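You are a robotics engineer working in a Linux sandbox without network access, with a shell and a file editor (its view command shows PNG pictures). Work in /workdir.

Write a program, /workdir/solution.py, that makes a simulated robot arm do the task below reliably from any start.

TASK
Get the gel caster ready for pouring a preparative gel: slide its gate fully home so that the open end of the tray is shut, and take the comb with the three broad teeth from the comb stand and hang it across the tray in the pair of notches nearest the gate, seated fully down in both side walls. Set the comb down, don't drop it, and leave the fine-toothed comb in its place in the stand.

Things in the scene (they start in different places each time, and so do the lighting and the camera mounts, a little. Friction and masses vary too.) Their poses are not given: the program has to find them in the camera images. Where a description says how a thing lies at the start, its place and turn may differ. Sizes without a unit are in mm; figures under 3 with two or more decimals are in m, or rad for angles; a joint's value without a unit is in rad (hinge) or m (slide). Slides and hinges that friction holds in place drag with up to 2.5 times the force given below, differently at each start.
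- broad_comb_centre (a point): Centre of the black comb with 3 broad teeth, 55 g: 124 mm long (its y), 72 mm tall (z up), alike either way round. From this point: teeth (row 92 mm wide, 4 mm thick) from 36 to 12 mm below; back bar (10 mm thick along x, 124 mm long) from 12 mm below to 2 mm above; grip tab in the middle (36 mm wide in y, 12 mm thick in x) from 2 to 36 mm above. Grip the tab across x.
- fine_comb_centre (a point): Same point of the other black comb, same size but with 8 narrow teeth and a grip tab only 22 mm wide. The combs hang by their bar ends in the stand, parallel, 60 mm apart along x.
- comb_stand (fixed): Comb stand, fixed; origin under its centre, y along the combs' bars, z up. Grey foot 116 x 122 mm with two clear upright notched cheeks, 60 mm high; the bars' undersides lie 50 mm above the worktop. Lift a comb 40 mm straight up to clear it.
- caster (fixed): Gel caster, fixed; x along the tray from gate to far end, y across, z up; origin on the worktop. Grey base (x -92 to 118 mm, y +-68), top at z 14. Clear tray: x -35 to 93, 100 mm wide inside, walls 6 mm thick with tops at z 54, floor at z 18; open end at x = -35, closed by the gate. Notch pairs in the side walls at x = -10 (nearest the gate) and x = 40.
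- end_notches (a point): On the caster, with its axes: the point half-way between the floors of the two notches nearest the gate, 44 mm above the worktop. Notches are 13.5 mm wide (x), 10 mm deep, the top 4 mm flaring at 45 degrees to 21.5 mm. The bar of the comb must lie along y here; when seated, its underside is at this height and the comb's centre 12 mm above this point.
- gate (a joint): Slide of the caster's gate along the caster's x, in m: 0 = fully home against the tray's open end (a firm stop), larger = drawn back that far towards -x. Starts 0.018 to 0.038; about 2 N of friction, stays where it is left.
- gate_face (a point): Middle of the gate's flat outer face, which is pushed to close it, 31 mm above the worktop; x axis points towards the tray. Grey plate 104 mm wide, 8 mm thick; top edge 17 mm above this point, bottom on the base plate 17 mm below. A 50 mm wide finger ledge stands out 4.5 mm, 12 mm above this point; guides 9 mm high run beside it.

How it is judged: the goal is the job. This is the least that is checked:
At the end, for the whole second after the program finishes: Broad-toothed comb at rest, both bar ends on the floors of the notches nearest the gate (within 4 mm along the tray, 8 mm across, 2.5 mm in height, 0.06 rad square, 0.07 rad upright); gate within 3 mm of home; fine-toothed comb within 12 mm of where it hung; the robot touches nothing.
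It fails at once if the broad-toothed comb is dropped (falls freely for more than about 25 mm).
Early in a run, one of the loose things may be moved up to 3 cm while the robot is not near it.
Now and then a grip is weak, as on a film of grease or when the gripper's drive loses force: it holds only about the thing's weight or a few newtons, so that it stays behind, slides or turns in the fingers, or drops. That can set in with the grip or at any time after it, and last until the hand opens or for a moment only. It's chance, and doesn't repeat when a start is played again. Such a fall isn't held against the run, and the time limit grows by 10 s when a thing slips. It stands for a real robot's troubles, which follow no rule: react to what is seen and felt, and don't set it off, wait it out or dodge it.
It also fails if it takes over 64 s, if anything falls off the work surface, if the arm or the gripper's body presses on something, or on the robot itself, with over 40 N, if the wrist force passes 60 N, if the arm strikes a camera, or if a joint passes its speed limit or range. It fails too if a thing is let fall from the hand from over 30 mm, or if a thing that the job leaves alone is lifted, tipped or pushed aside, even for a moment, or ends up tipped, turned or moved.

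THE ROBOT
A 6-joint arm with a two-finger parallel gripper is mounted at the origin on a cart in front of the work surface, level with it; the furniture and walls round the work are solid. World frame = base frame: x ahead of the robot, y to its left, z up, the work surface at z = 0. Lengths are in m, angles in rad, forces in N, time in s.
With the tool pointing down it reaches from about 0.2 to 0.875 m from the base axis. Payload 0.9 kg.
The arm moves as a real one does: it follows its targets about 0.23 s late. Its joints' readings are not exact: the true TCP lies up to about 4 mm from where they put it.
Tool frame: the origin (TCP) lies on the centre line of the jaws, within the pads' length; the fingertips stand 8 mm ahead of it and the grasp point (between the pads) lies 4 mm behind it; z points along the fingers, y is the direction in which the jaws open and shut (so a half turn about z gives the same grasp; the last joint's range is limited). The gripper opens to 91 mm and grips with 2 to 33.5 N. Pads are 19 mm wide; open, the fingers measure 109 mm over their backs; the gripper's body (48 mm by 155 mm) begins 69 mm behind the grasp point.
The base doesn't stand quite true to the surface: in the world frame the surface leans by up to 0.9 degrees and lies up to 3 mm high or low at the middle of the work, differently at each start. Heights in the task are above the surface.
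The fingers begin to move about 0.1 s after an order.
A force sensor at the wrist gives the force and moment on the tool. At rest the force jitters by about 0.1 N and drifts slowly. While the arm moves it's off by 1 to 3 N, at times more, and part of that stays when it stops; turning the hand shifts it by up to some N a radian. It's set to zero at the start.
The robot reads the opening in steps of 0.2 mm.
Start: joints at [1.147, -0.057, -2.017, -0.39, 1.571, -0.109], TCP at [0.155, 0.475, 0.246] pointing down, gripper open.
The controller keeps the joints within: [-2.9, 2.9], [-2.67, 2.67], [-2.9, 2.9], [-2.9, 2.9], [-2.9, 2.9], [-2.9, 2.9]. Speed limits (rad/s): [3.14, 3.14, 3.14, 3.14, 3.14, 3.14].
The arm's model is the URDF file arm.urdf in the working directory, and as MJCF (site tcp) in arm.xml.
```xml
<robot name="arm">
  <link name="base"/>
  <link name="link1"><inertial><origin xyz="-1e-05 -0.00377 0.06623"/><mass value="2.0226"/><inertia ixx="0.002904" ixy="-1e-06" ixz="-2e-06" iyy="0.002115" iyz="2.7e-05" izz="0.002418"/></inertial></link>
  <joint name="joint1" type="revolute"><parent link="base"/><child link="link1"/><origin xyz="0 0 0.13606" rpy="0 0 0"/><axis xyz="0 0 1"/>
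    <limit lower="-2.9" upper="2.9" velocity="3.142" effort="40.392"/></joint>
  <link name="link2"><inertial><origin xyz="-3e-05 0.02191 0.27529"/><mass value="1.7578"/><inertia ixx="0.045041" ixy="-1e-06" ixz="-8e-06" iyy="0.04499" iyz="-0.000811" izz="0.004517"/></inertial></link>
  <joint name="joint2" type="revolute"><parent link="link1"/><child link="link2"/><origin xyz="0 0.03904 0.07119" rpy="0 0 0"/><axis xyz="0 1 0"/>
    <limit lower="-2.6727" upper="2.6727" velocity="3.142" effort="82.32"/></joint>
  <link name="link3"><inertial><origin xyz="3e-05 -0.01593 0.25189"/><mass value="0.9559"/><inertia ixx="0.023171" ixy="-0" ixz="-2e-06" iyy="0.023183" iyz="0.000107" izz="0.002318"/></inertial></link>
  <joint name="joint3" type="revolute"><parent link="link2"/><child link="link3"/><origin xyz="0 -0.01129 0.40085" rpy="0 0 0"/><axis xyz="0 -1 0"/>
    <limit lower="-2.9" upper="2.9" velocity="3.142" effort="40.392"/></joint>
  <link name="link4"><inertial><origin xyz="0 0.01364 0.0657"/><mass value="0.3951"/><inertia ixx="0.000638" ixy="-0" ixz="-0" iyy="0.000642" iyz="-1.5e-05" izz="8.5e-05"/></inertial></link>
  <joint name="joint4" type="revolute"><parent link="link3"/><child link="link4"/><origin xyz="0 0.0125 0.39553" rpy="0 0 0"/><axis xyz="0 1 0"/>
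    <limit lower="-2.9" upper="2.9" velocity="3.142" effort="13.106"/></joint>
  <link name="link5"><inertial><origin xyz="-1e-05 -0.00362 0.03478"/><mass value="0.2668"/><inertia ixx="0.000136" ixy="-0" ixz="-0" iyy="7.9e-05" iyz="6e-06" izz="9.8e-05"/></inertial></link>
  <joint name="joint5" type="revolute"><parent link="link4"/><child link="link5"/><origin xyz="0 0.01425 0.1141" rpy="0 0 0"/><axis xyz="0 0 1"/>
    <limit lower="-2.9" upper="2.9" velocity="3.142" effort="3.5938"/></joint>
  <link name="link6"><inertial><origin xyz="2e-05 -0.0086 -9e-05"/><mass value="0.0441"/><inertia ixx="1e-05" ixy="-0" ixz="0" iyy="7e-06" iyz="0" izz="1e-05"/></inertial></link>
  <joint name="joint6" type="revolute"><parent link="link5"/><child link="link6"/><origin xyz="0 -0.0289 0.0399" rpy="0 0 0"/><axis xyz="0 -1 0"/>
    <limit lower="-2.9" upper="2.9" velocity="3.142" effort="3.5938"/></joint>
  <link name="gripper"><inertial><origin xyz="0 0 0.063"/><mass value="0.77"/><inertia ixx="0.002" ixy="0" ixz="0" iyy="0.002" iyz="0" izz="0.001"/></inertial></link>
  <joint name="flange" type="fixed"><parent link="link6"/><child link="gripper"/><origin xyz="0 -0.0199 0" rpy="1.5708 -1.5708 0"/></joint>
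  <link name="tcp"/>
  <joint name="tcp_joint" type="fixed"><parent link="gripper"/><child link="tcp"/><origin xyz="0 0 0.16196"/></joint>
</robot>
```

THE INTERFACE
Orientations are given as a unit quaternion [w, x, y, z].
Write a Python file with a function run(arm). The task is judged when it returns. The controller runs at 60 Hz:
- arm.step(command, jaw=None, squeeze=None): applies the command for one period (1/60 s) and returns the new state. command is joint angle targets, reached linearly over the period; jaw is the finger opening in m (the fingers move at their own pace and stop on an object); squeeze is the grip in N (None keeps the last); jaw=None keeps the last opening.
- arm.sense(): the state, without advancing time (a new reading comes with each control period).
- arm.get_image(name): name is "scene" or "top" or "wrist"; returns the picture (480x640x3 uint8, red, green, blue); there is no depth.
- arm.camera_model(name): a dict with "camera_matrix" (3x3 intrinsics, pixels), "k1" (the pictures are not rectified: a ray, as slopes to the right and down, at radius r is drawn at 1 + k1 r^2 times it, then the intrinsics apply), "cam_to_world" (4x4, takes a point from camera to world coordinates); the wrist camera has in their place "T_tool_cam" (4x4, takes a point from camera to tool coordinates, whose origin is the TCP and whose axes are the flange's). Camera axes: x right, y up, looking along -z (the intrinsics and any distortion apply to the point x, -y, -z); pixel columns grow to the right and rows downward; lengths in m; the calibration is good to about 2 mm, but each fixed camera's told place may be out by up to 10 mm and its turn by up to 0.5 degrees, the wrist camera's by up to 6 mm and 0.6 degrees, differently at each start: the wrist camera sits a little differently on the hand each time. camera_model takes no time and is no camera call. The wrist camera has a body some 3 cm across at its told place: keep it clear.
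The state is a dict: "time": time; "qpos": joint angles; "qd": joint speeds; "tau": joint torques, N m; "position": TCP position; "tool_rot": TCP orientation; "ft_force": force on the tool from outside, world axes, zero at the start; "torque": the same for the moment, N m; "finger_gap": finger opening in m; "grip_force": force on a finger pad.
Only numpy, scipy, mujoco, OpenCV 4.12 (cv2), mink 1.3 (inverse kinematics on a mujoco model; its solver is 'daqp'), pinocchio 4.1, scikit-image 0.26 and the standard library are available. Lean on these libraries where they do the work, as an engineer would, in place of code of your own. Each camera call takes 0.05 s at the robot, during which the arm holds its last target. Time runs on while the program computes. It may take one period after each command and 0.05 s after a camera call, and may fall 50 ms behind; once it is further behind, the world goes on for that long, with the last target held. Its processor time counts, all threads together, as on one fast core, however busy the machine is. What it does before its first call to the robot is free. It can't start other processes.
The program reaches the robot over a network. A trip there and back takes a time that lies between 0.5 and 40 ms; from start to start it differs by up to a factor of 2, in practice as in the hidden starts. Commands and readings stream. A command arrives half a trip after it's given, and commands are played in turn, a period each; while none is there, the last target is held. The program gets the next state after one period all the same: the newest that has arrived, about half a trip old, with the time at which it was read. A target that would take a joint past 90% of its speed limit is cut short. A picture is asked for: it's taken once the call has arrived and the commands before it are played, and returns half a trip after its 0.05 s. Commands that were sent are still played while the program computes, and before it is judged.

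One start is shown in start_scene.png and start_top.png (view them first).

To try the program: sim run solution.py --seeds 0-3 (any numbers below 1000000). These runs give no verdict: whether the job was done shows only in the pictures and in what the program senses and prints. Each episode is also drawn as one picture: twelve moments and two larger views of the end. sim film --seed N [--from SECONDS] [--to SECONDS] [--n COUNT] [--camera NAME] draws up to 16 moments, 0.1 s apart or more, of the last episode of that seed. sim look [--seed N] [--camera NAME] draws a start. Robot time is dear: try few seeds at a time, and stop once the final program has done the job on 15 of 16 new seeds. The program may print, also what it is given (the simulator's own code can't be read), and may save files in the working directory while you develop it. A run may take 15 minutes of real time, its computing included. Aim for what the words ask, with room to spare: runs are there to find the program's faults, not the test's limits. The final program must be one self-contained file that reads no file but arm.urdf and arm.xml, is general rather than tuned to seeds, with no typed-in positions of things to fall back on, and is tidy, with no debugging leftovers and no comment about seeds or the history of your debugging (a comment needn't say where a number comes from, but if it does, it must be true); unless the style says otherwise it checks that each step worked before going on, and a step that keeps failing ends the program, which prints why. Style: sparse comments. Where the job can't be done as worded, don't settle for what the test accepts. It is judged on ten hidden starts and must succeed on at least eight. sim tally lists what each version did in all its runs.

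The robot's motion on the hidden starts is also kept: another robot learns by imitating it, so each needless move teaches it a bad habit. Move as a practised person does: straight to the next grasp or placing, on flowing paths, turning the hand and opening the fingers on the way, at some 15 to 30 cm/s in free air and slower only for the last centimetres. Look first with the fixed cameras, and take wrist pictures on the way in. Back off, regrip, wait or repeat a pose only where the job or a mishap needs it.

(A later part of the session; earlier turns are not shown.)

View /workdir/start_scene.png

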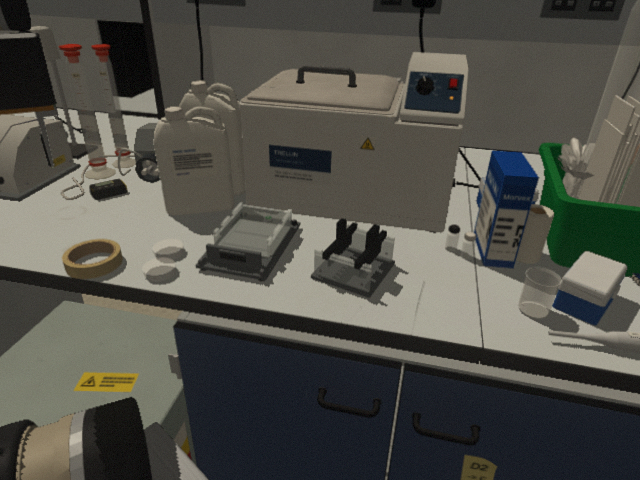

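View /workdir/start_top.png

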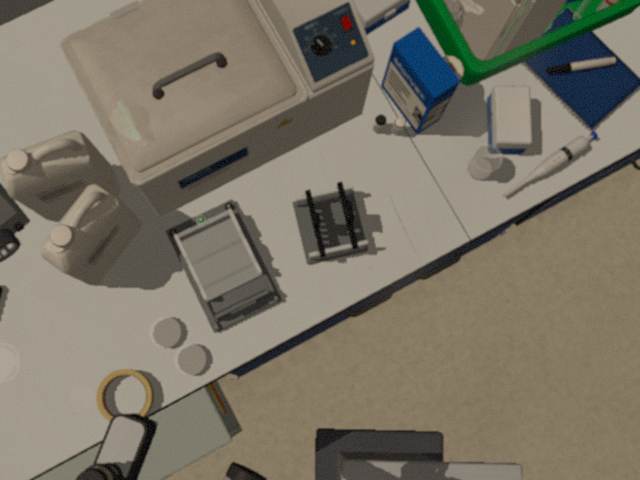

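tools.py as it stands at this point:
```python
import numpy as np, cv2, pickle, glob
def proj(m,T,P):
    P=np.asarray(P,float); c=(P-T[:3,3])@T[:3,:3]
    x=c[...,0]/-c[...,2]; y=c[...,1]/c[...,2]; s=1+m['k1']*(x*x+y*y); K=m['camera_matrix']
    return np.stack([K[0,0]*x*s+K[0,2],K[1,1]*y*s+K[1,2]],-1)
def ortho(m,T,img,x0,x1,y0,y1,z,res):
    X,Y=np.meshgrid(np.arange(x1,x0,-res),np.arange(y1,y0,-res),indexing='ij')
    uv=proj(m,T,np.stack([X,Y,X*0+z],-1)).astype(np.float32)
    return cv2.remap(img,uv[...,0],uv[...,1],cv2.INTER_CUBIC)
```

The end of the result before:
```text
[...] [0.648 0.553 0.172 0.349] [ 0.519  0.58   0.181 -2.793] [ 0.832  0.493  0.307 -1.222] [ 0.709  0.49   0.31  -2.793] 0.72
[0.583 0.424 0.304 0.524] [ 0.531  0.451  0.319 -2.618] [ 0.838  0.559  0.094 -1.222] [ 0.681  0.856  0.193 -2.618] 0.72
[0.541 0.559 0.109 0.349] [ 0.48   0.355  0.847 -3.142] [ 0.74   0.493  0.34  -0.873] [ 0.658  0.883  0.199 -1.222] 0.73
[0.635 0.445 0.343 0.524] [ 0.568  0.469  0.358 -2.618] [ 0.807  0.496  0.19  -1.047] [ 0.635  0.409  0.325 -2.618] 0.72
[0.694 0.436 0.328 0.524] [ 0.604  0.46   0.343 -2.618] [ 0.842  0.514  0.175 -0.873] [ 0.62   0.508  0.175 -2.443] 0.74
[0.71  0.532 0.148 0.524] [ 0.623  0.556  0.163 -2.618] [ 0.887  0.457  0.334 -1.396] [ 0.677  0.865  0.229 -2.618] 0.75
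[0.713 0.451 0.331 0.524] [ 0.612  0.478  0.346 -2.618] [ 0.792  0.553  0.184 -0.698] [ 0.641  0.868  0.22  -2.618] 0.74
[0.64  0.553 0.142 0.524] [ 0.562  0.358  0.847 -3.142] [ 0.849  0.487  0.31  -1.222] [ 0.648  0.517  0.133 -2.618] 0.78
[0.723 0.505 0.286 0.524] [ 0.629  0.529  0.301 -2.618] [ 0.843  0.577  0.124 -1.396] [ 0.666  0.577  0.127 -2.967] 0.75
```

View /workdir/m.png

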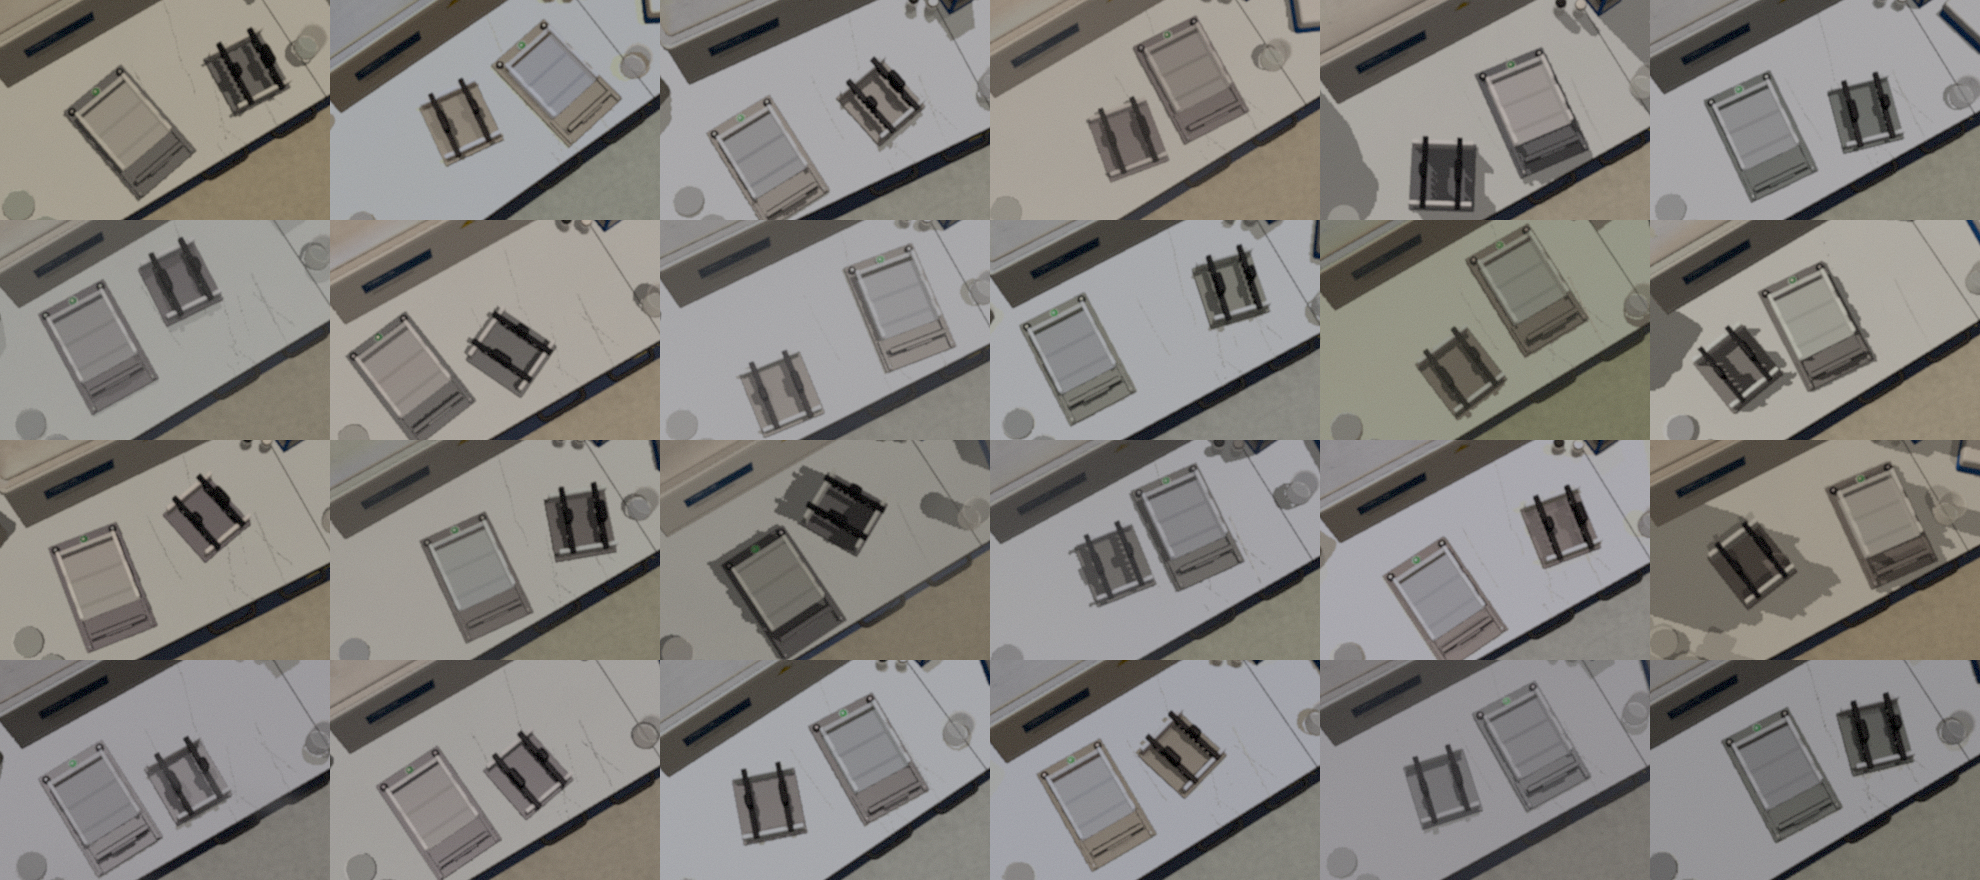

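```bash
cd /workdir; cat > motion.py <<'E'
import cv2
import mink
import mujoco
import numpy as np
from scipy.spatial.transform import Rotation as Rot
DT=1/60
DOWN=np.diag([1.,-1,-1])
def pose(p,R=np.eye(3)):
    T=np.eye(4); T[:3,:3]=R; T[:3,3]=p; return T
def rz(a): return Rot.from_rotvec([0,0,a]).as_matrix()
def tool_pose(s): return pose(s['position'],Rot.from_quat(s['tool_rot'],scalar_first=True).as_matrix())
class Robot:
    def __init__(s,arm):
        s.cfg=mink.Configuration(mujoco.MjModel.from_xml_path('/workdir/arm.xml'))
        s.task=mink.FrameTask('tcp','site',1.,.3,lm_damping=0)
        s.arm=arm; s.st=arm.sense(); s.cfg.update(s.st['qpos']); T=tool_pose(s.st)
        s.goal=np.r_[T[:3,3],np.arctan2(T[1,0],T[0,0])]; s.moves=[]; s.jaw=None; s.sq=None; s.log=[]; s.pics=[]
    def move(s,g,T):
        g=np.array(g,float); s.moves.append([g-s.goal,0,T]); s.goal=g
    def step(s):
        x=s.goal.copy()
        for m in s.moves:
            m[1]+=DT; u=min(1,m[1]/m[2]); x-=m[0]*(1-u**3*(10-15*u+6*u*u))
        s.moves=[m for m in s.moves if m[1]<m[2]]
        s.task.set_target(mink.SE3.from_matrix(pose(x[:3],rz(x[3])@DOWN)))
        for _ in range(2): s.cfg.integrate_inplace(mink.solve_ik(s.cfg,[s.task],DT,'daqp',1e-8),DT)
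        s.st=s.arm.step(s.cfg.q.copy(),s.jaw,s.sq); s.log.append((x,s.st)); s.x=x
    def go(s,g,T,w=.5):
        s.move(g,T)
        for _ in range(int((T+w)*60)): s.step()
    def pic(s,n='wrist'):
        a=s.arm.sense(); i=s.arm.get_image(n); s.pics.append((n,a,i,s.arm.sense()))
E
(cat tools.py; sed -e '/__main__/,$d' -e '/from tools/d' coarse.py; cat motion.py; cat <<'E'
import time
def run(arm):
    r=Robot(arm); M={n:arm.camera_model(n) for n in ('scene','top','wrist')}
    r.pic('top'); r.pic('scene'); r.pic()
    c=find(M['top'],r.pics[0][2],CASTER,.018,np.radians(np.arange(0,60,3)))[0][1:] if 0 else find(M['top'],r.pics[0][2],CASTER,.018,np.radians(np.arange(-30,90,4)))[0][1:]
    s=find(M['top'],r.pics[0][2],STAND,.04,np.radians(np.arange(-120,0,4)))[0][1:]
    print(c,s)
    def at(f,x,y,z,a): return np.r_[f[:2]+rz(f[2])[:2,:2]@[x,y],z,f[2]+a]
    r.jaw=0
    r.go(at(c,-.10,0,.17,0),2); r.pic()
    r.go(at(c,-.10,0,.10,0),1); r.pic()
    r.go(at(c,-.05,0,.14,0),1); r.pic()
    r.jaw=.04
    r.move(at(s,0,-.05,.17,np.pi/2),2)
    for k in range(4):
        for _ in range(25): r.step()
        r.pic()
    r.go(r.goal,.5); r.pic()
    r.go(at(s,.03,0,.135,np.pi/2),1); r.pic()
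    r.go(at(s,-.03,0,.135,np.pi/2),1); r.pic()
    r.jaw=.012
    r.go(at(c,-.01,0,.14,np.pi/2),2); r.pic(); r.pic('top'); r.pic('scene')
    r.go(at(c,-.01,0,.14,-np.pi/2),2.5); r.pic(); r.pic('top'); r.pic('scene')
    pickle.dump((M,r.pics,r.log),open('/workdir/data/p1_%d.pkl'%(c[1]*1000),'wb'))
E
) > probe1.py; sim run probe1.py --seeds 1-3; ls data; python -c "
from tools import *
for k,f in enumerate(sorted(glob.glob('data/p1*'))):
    M,P,L=pickle.load(open(f,'rb'))
    I=[P[i][2][...,::-1] for i in (3,4,7,10,11,12,13,15,16)]
    cv2.imwrite(f'm{k}.png',np.vstack([np.hstack(I[k:k+3]) for k in (0,3,6)]))"
```

View /workdir/m0.png

View /workdir/m2.png

```text
seed 1: ran (20.14 s, 0.9 s of it while the program computed)
  peaks (forces smoothed over 0.04 s; joint_speed as a share of its limit): {'wrist_N': 0.97, 'joint_speed': 0.74}
  printed:
    [0.475      0.289      0.66322512] [ 0.586       0.079      -1.11701072]
seed 2: ran (20.35 s, 0.82 s of it while the program computed)
  peaks (forces smoothed over 0.04 s; joint_speed as a share of its limit): {'wrist_N': 1.03, 'joint_speed': 0.74}
  printed:
    [0.544      0.223      0.45378561] [ 0.478       0.37       -0.90757121]
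seed 3: ran (20.42 s, 0.91 s of it while the program computed)
  peaks (forces smoothed over 0.04 s; joint_speed as a share of its limit): {'wrist_N': 1.0, 'joint_speed': 0.74}
  printed:
    [0.454      0.325      0.59341195] [ 0.532       0.169      -0.90757121]
seed 1 drawn, picture: /workdir/pics/film_5_1.png
seed 2 drawn, picture: /workdir/pics/film_5_2.png
seed 3 drawn, picture: /workdir/pics/film_5_3.png
3 run
p0_1799187910084.pkl
p0_1799187910558.pkl
p1_223.pkl
p1_289.pkl
p1_325.pkl
```

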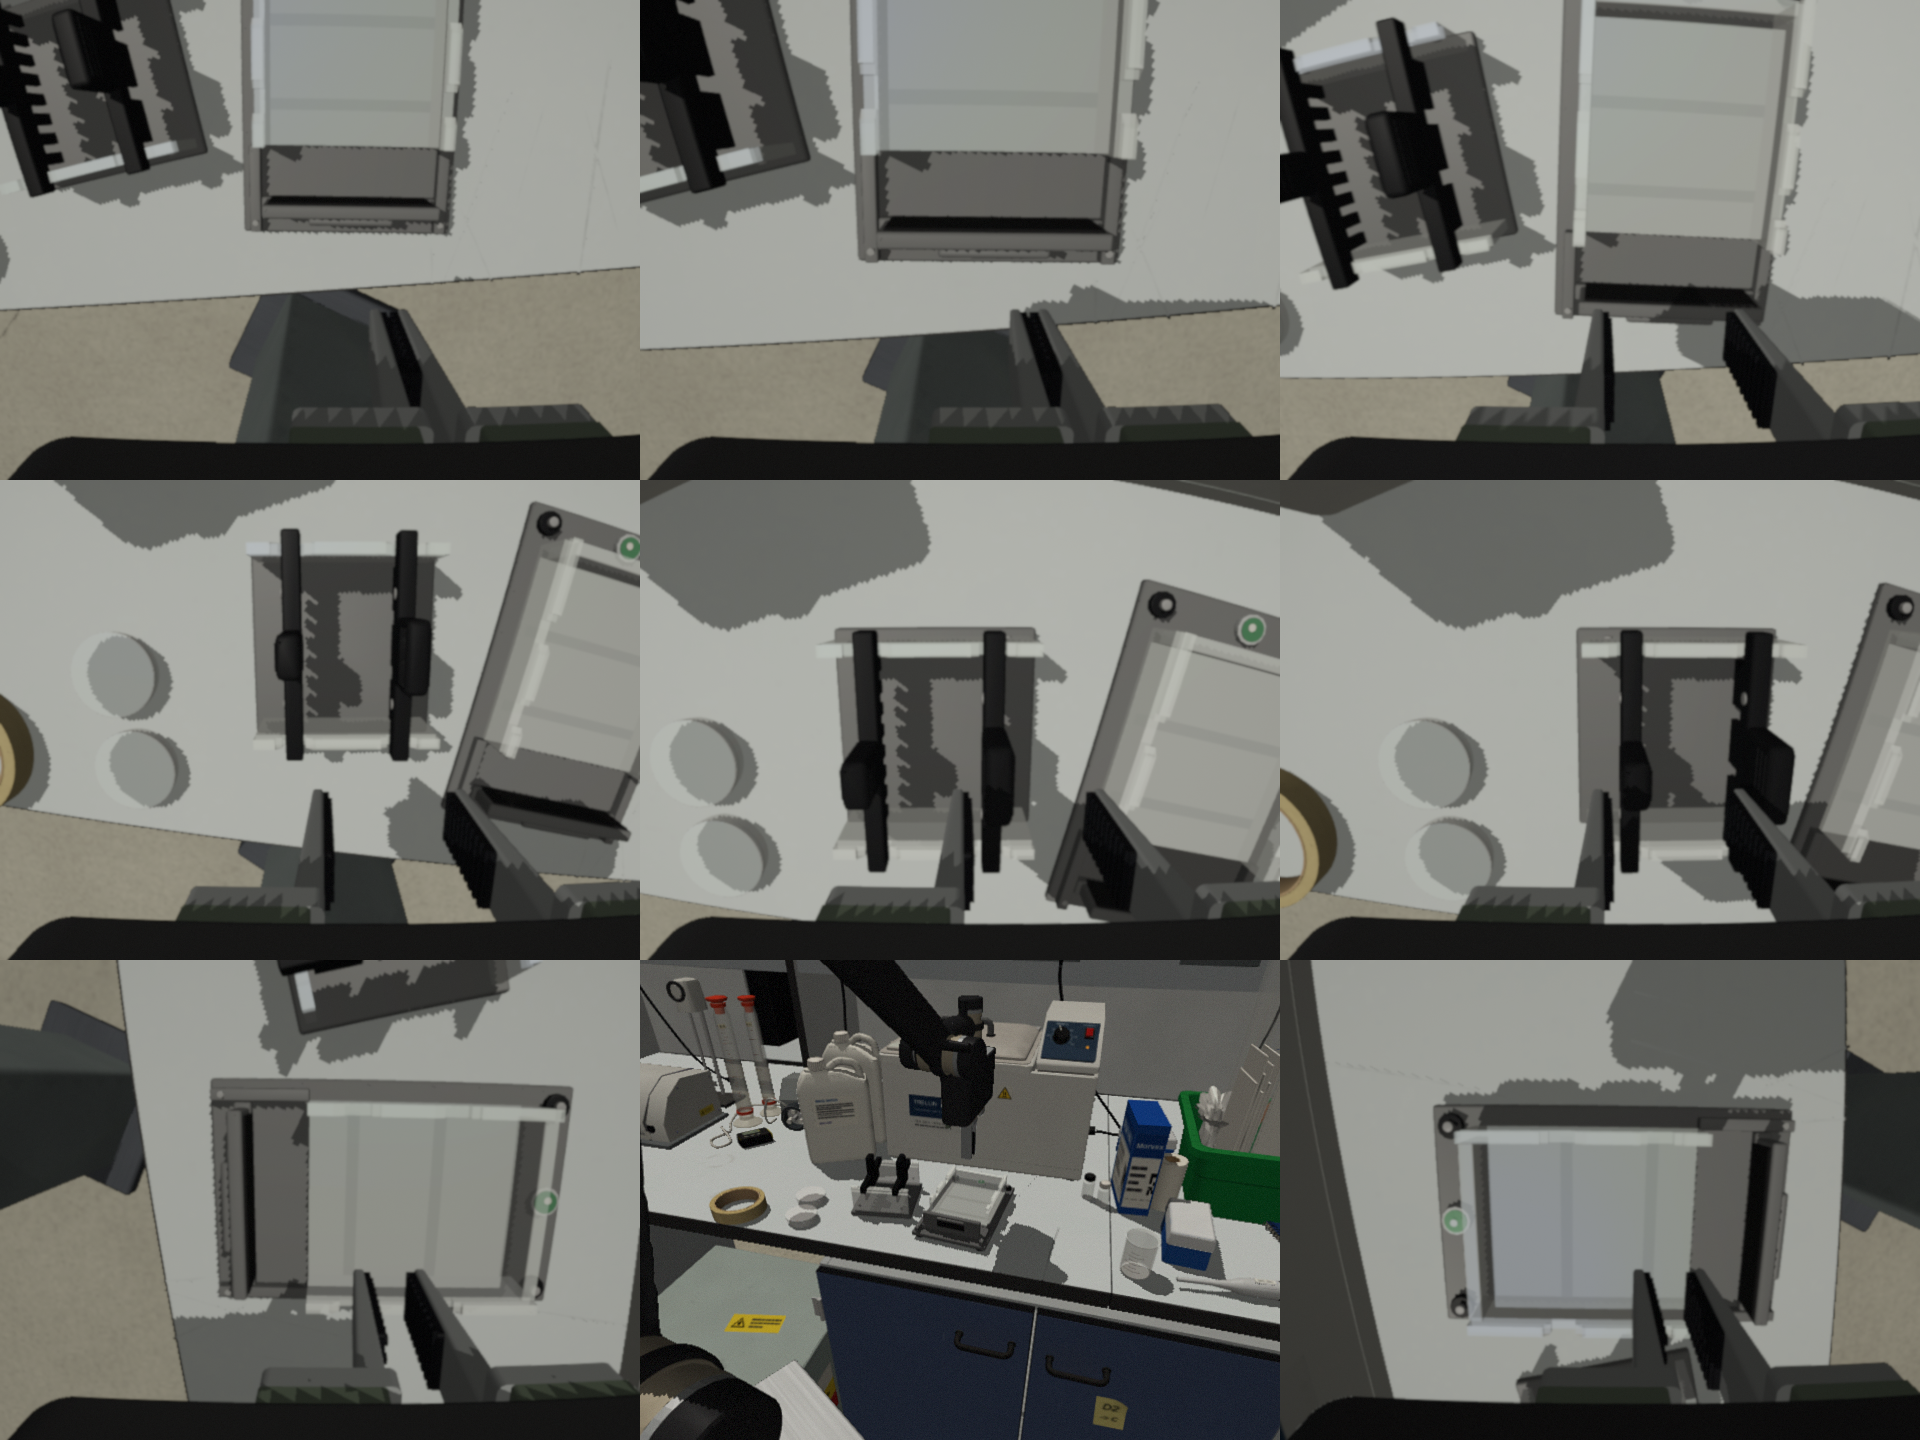

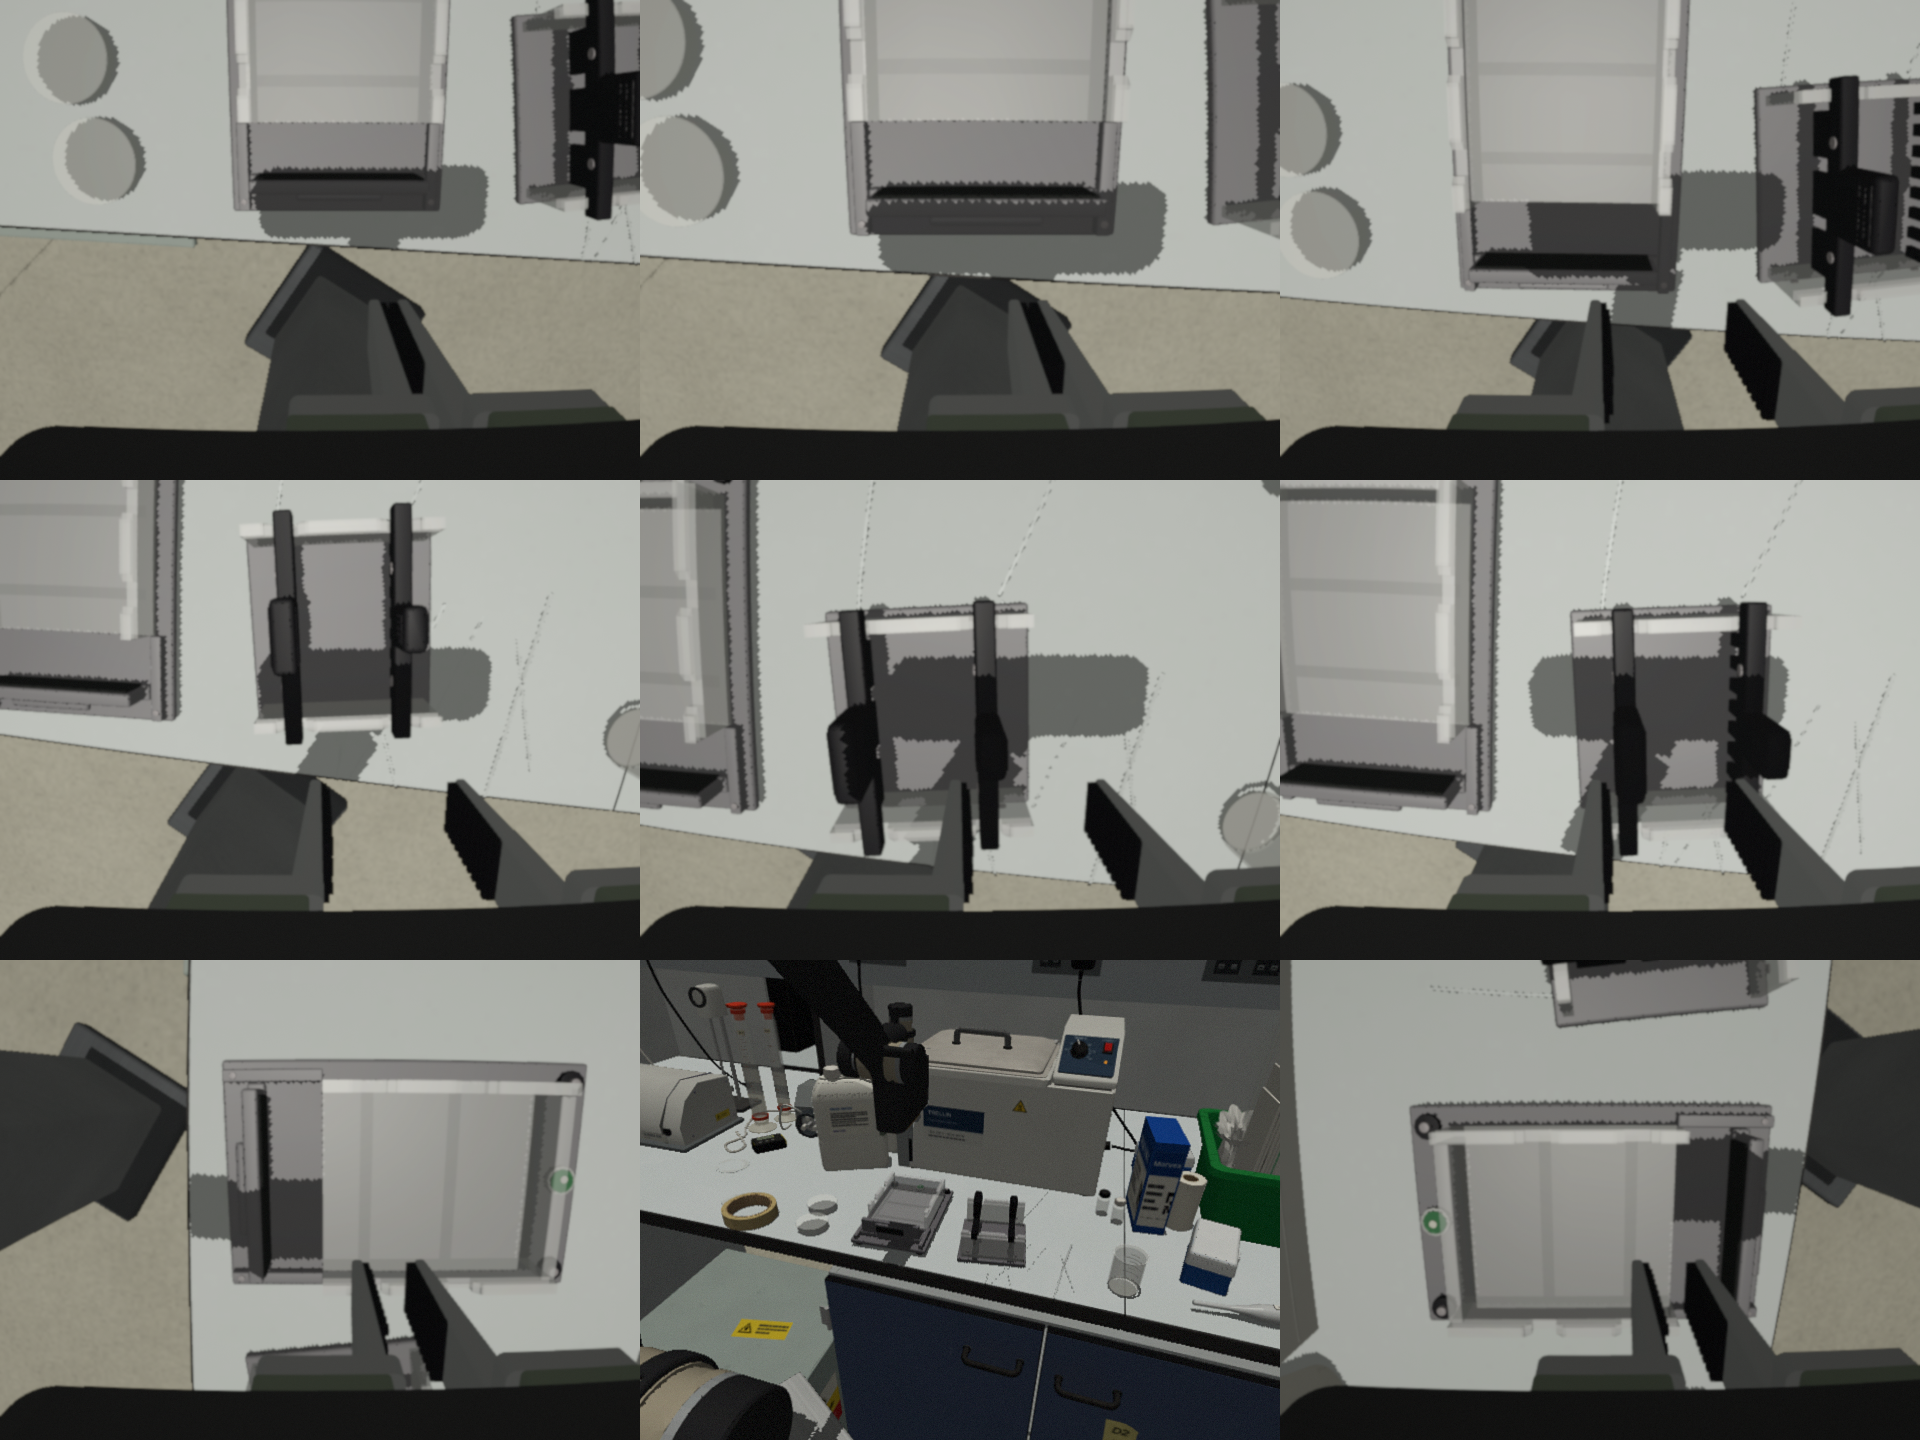

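```bash
cd /workdir; python -c "
from tools import *
np.set_printoptions(precision=4,suppress=True,linewidth=200)
F=sorted(glob.glob('data/p1*'))
M,P,L=pickle.load(open(F[1],'rb'))
z=lambda i,a,b,c,d,s:cv2.resize(P[i][2][a:b,c:d,::-1],None,fx=s,fy=s,interpolation=cv2.INTER_CUBIC)
g=lambda i:(255*(i/255.)**.6).astype('uint8')
cv2.imwrite('m.png',g(np.vstack([np.hstack([z(13,80,380,200,600,2.4),z(12,120,420,220,620,2.4)]),np.hstack([z(1,160,340,210,450,4),z(4,280,460,280,520,4)])])))
for x,s in L[::12][:60]: print(round(s['time'],2),x,(s['position']-x[:3])*1000,s['ft_force'],s['finger_gap'])
print([(p[1]['time'],p[3]['time']) for p in P])
print(np.round([s['time'] for x,s in L[345:395]],3))
"; python -c "import matplotlib"
```

View /workdir/m.png

View /workdir/pics/film_5_1.png

```text
1.04 [0.1534 0.4755 0.245  1.2575] [0.0025 0.0132 0.0195] [-0.1147 -0.2017 -0.0948] 0.09108
1.24 [0.156  0.4728 0.2442 1.2512] [-2.2563  3.1608  1.2563] [-0.0279  0.1061  0.1163] 0.08197199999999999
1.44 [0.169  0.4595 0.2401 1.2192] [-13.1776  13.7359   4.0859] [ 0.7717  0.7451 -0.4263] 0.052865999999999996
1.64 [0.1957 0.4322 0.2319 1.154 ] [-27.7713  28.5544   8.5949] [-1.3489  2.0893 -0.5033] 0.023166
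1.84 [0.234  0.3931 0.2201 1.0603] [-41.2135  42.9592  13.0043] [-0.3235  0.8324  2.5053] 0.00099
2.04 [0.2786 0.3476 0.2063 0.9511] [-49.5452  52.4483  15.8179] [-1.5848  0.4506  0.537 ] 0.000396
2.24 [0.3226 0.3026 0.1927 0.8434] [-50.5191  54.1662  16.1958] [ 1.3996  0.9893 -0.9899] 0.000396
2.44 [0.3592 0.2652 0.1814 0.7537] [-43.7811  47.3138  15.0879] [-2.2883 -1.4359  0.2187] 0.000396
2.64 [0.3836 0.2403 0.1739 0.694 ] [-30.1161  31.9785  11.2349] [-0.6588 -0.3691  0.7591] 0.000396
2.84 [0.3946 0.2291 0.1705 0.6672] [-15.7499  15.4477   6.0502] [-1.2686 -1.1505  0.123 ] 0.000396
3.04 [0.3962 0.2274 0.17   0.6632] [-5.2637  3.6509  1.1432] [-2.0424 -1.2914 -0.4649] 0.000396
3.24 [0.3962 0.2274 0.17   0.6632] [-1.1145  0.5243  0.1498] [-2.1171 -0.3699 -0.1764] 0.000396
3.44 [0.3962 0.2274 0.17   0.6632] [-0.3837  0.3291  0.0124] [-2.2972 -0.6292  0.1915] 0.000396
3.71 [0.3962 0.2274 0.1691 0.6632] [-0.8693  1.6645  0.9251] [-2.0008 -0.5648 -0.5955] 0.000396
3.91 [0.3962 0.2274 0.157  0.6632] [ 0.6029  1.0168 12.4708] [-2.7254 -0.505   0.3481] 0.000396
4.11 [0.3962 0.2274 0.1328 0.6632] [ 0.8546  0.5786 25.7794] [-1.4877 -0.4095  0.0819] 0.000396
4.31 [0.3962 0.2274 0.1099 0.6632] [ 0.6106  0.3719 26.9346] [-0.9887 -0.9909 -0.322 ] 0.000396
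4.51 [0.3962 0.2274 0.1004 0.6632] [ 0.3345  0.2211 14.6626] [-2.0551 -0.2629  0.1371] 0.000396
4.71 [0.3962 0.2274 0.1    0.6632] [0.1131 0.0342 3.4903] [-1.6888 -1.4905 -0.3873] 0.000396
4.91 [0.3962 0.2274 0.1    0.6632] [0.18   0.0213 0.7919] [-2.1715 -0.6845  0.1626] 0.000396
5.17 [0.3962 0.2274 0.1    0.6632] [ 0.1112 -0.03    0.1666] [-2.131  -0.7183  0.3212] 0.000396
5.38 [0.399  0.2296 0.1029 0.6632] [-2.7345 -2.249  -2.8034] [-2.1199 -0.7447  0.0376] 0.000396
5.58 [0.4099 0.2381 0.1139 0.6632] [-11.3002  -9.2558 -11.7304] [-1.7028 -0.8104 -0.1666] 0.000396
5.78 [0.4242 0.2493 0.1284 0.6632] [-15.599  -12.7151 -16.2168] [-2.5209 -0.0897 -0.3894] 0.000396
5.97 [0.4338 0.2568 0.1382 0.6632] [-12.035   -9.5503 -12.4791] [-3.4544 -0.9374 -0.2814] 0.000396
6.17 [0.4356 0.2582 0.14   0.6632] [-4.1831 -3.2717 -4.3311] [-2.4315 -0.6337  0.2249] 0.000396
6.38 [0.4356 0.2582 0.14   0.6632] [-0.9389 -0.6112 -0.9554] [-2.6659 -0.3244 -0.0993] 0.000396
6.58 [0.4356 0.2582 0.14   0.6632] [-0.2638 -0.129  -0.2755] [-2.4187 -0.4187  0.181 ] 0.000396
6.84 [0.4358 0.2579 0.1401 0.6628] [-0.2465  0.335  -0.1172] [-2.3065 -0.6209 -0.1262] 0.000396
7.04 [0.4389 0.252  0.1409 0.6568] [-3.2293  6.0097 -0.9867] [-1.9908 -0.3149 -0.1795] 0.023958
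7.32 [0.4475 0.2356 0.1434 0.6397] [-7.3981 13.8262 -2.9626] [-2.5454 -1.2864  0.252 ] 0.039996
7.52 [0.4618 0.2083 0.1474 0.6112] [-14.8795  28.4559  -4.6169] [-2.7931 -0.484   0.4657] 0.039996
7.78 [0.4801 0.1733 0.1527 0.5748] [-14.965   29.2709  -4.4533] [-2.7905 -2.1073  1.0074] 0.039996
7.98 [0.4998 0.1358 0.1583 0.5358] [-21.4412  41.8945  -5.9811] [-3.1185 -0.5936  1.0595] 0.039996
8.25 [0.5176 0.1018 0.1633 0.5004] [-14.9071  30.0496  -2.9278] [-3.8271 -0.3377 -0.0582] 0.039996
8.45 [0.531  0.0762 0.1672 0.4737] [-15.3672  30.6607  -3.7026] [-1.8725 -0.363  -0.4255] 0.039996
8.72 [0.5387 0.0617 0.1693 0.4585] [-6.7433 12.1262 -1.8537] [-2.9793 -0.7748 -0.4983] 0.039996
8.92 [0.541  0.0572 0.17   0.4539] [-3.4348  6.0312 -1.0244] [-3.9087 -0.3921 -0.378 ] 0.039996
9.12 [0.5411 0.0571 0.17   0.4538] [-0.8308  1.4388 -0.2535] [-2.9991 -0.897   0.2033] 0.039996
9.32 [0.5411 0.0571 0.17   0.4538] [-0.1903  0.3651 -0.07  ] [-3.0986 -0.3197 -0.0706] 0.039996
9.52 [0.5411 0.0571 0.17   0.4538] [-0.0572  0.1408 -0.0246] [-3.026  -0.453   0.1894] 0.039996
9.78 [0.5411 0.0571 0.17   0.4538] [-0.078   0.04    0.0369] [-2.784  -0.5368  0.0263] 0.039996
9.98 [0.5471 0.0566 0.1664 0.4538] [-5.7079  0.5735  3.3572] [-3.0547 -0.2591  0.0143] 0.039996
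10.18 [0.5647 0.055  0.1558 0.4538] [-17.7389   3.3137  10.5951] [-3.1349 -0.001   1.3078] 0.039996
10.38 [0.5855 0.0532 0.1432 0.4538] [-23.1121   3.0158  14.0478] [-2.5561 -0.8918  0.2882] 0.039996
10.58 [0.5976 0.0522 0.1359 0.4538] [-16.2757   1.2147   9.8273] [-2.4878 -0.1071 -0.3097] 0.039996
10.78 [0.5992 0.052  0.135  0.4538] [-4.9666 -0.6561  2.9337] [-2.6789  0.6301 -0.3928] 0.039996
10.98 [0.5992 0.052  0.135  0.4538] [-0.8682 -0.9622  0.6141] [-2.8685 -0.6723  0.2379] 0.039996
11.18 [0.5992 0.052  0.135  0.4538] [-0.0799 -0.3333  0.2039] [-2.8858 -0.5773 -0.0526] 0.039996
11.45 [0.5985 0.0535 0.135  0.4538] [ 0.6975 -1.433   0.0548] [-2.7639 -0.787  -0.0997] 0.039996
11.65 [0.593  0.0647 0.135  0.4538] [  6.1478 -11.8729   0.1427] [-2.7876 -1.5611  0.1368] 0.039996
11.85 [0.5836 0.084  0.135  0.4538] [ 10.4885 -20.7097  -0.3655] [-3.4509 -1.0428  1.0763] 0.039996
12.05 [0.5756 0.1004 0.135  0.4538] [  9.8232 -19.4827  -0.1077] [-2.1079 -0.8632 -0.0448] 0.039996
12.25 [0.5729 0.1059 0.135  0.4538] [ 4.3226 -6.3752  0.0265] [-3.2044  0.5897  0.1462] 0.039996
12.45 [0.5728 0.106  0.135  0.4538] [ 0.8839 -0.8304  0.0344] [-2.9001 -0.6767  0.5096] 0.039996
12.65 [0.5728 0.106  0.135  0.4538] [ 0.1858 -0.1614  0.0114] [-2.9472 -0.3227  0.5944] 0.039996
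12.92 [0.5728 0.106  0.135  0.4541] [ 0.0675 -0.1645 -0.0021] [-3.2172 -0.4627  0.603 ] 0.039996
13.12 [0.5712 0.1088 0.1351 0.4824] [ 1.6167 -2.7862 -0.0838] [-2.845  -0.3247  0.4031] 0.026136
13.32 [0.5645 0.1199 0.1354 0.5943] [  6.8643 -12.7463  -0.3066] [-2.0996 -0.1834  0.0414] 0.012275999999999999
13.52 [0.5519 0.1409 0.136  0.8057] [ 13.5375 -24.1599  -0.6004] [-2.2994 -1.0824 -0.3055] 0.012077999999999998
[(0.0, 0.0583), (0.0583, 0.125), (0.125, 0.1917), (3.525, 3.5917), (5.0917, 5.1583), (6.6583, 6.725), (7.1417, 7.2167), (7.6333, 7.7), (8.1167, 8.1833), (8.6, 8.6667), (9.6667, 9.7333), (11.2333, 11.3), (12.8, 12.8667), (15.3667, 15.4333), (15.4333, 15.5), (15.5, 15.5667), (18.5667, 18.6333), (18.6333, 18.7), (18.7, 18.7667)]
[6.992 7.008 7.025 7.042 7.058 7.075 7.092 7.108 7.125 7.142 7.233 7.25  7.267 7.283 7.3   7.317 7.333 7.35  7.367 7.383 7.4   7.417 7.433 7.45  7.467 7.483 7.5   7.517 7.533 7.55  7.567 7.583 7.6
 7.617 7.633 7.717 7.733 7.75  7.767 7.783 7.8   7.817 7.833 7.85  7.867 7.883 7.9   7.917 7.933 7.95 ]
Traceback (most recent call last):
  File "<string>", line 1, in <module>
    import matplotlib
ModuleNotFoundError: No module named 'matplotlib'
```

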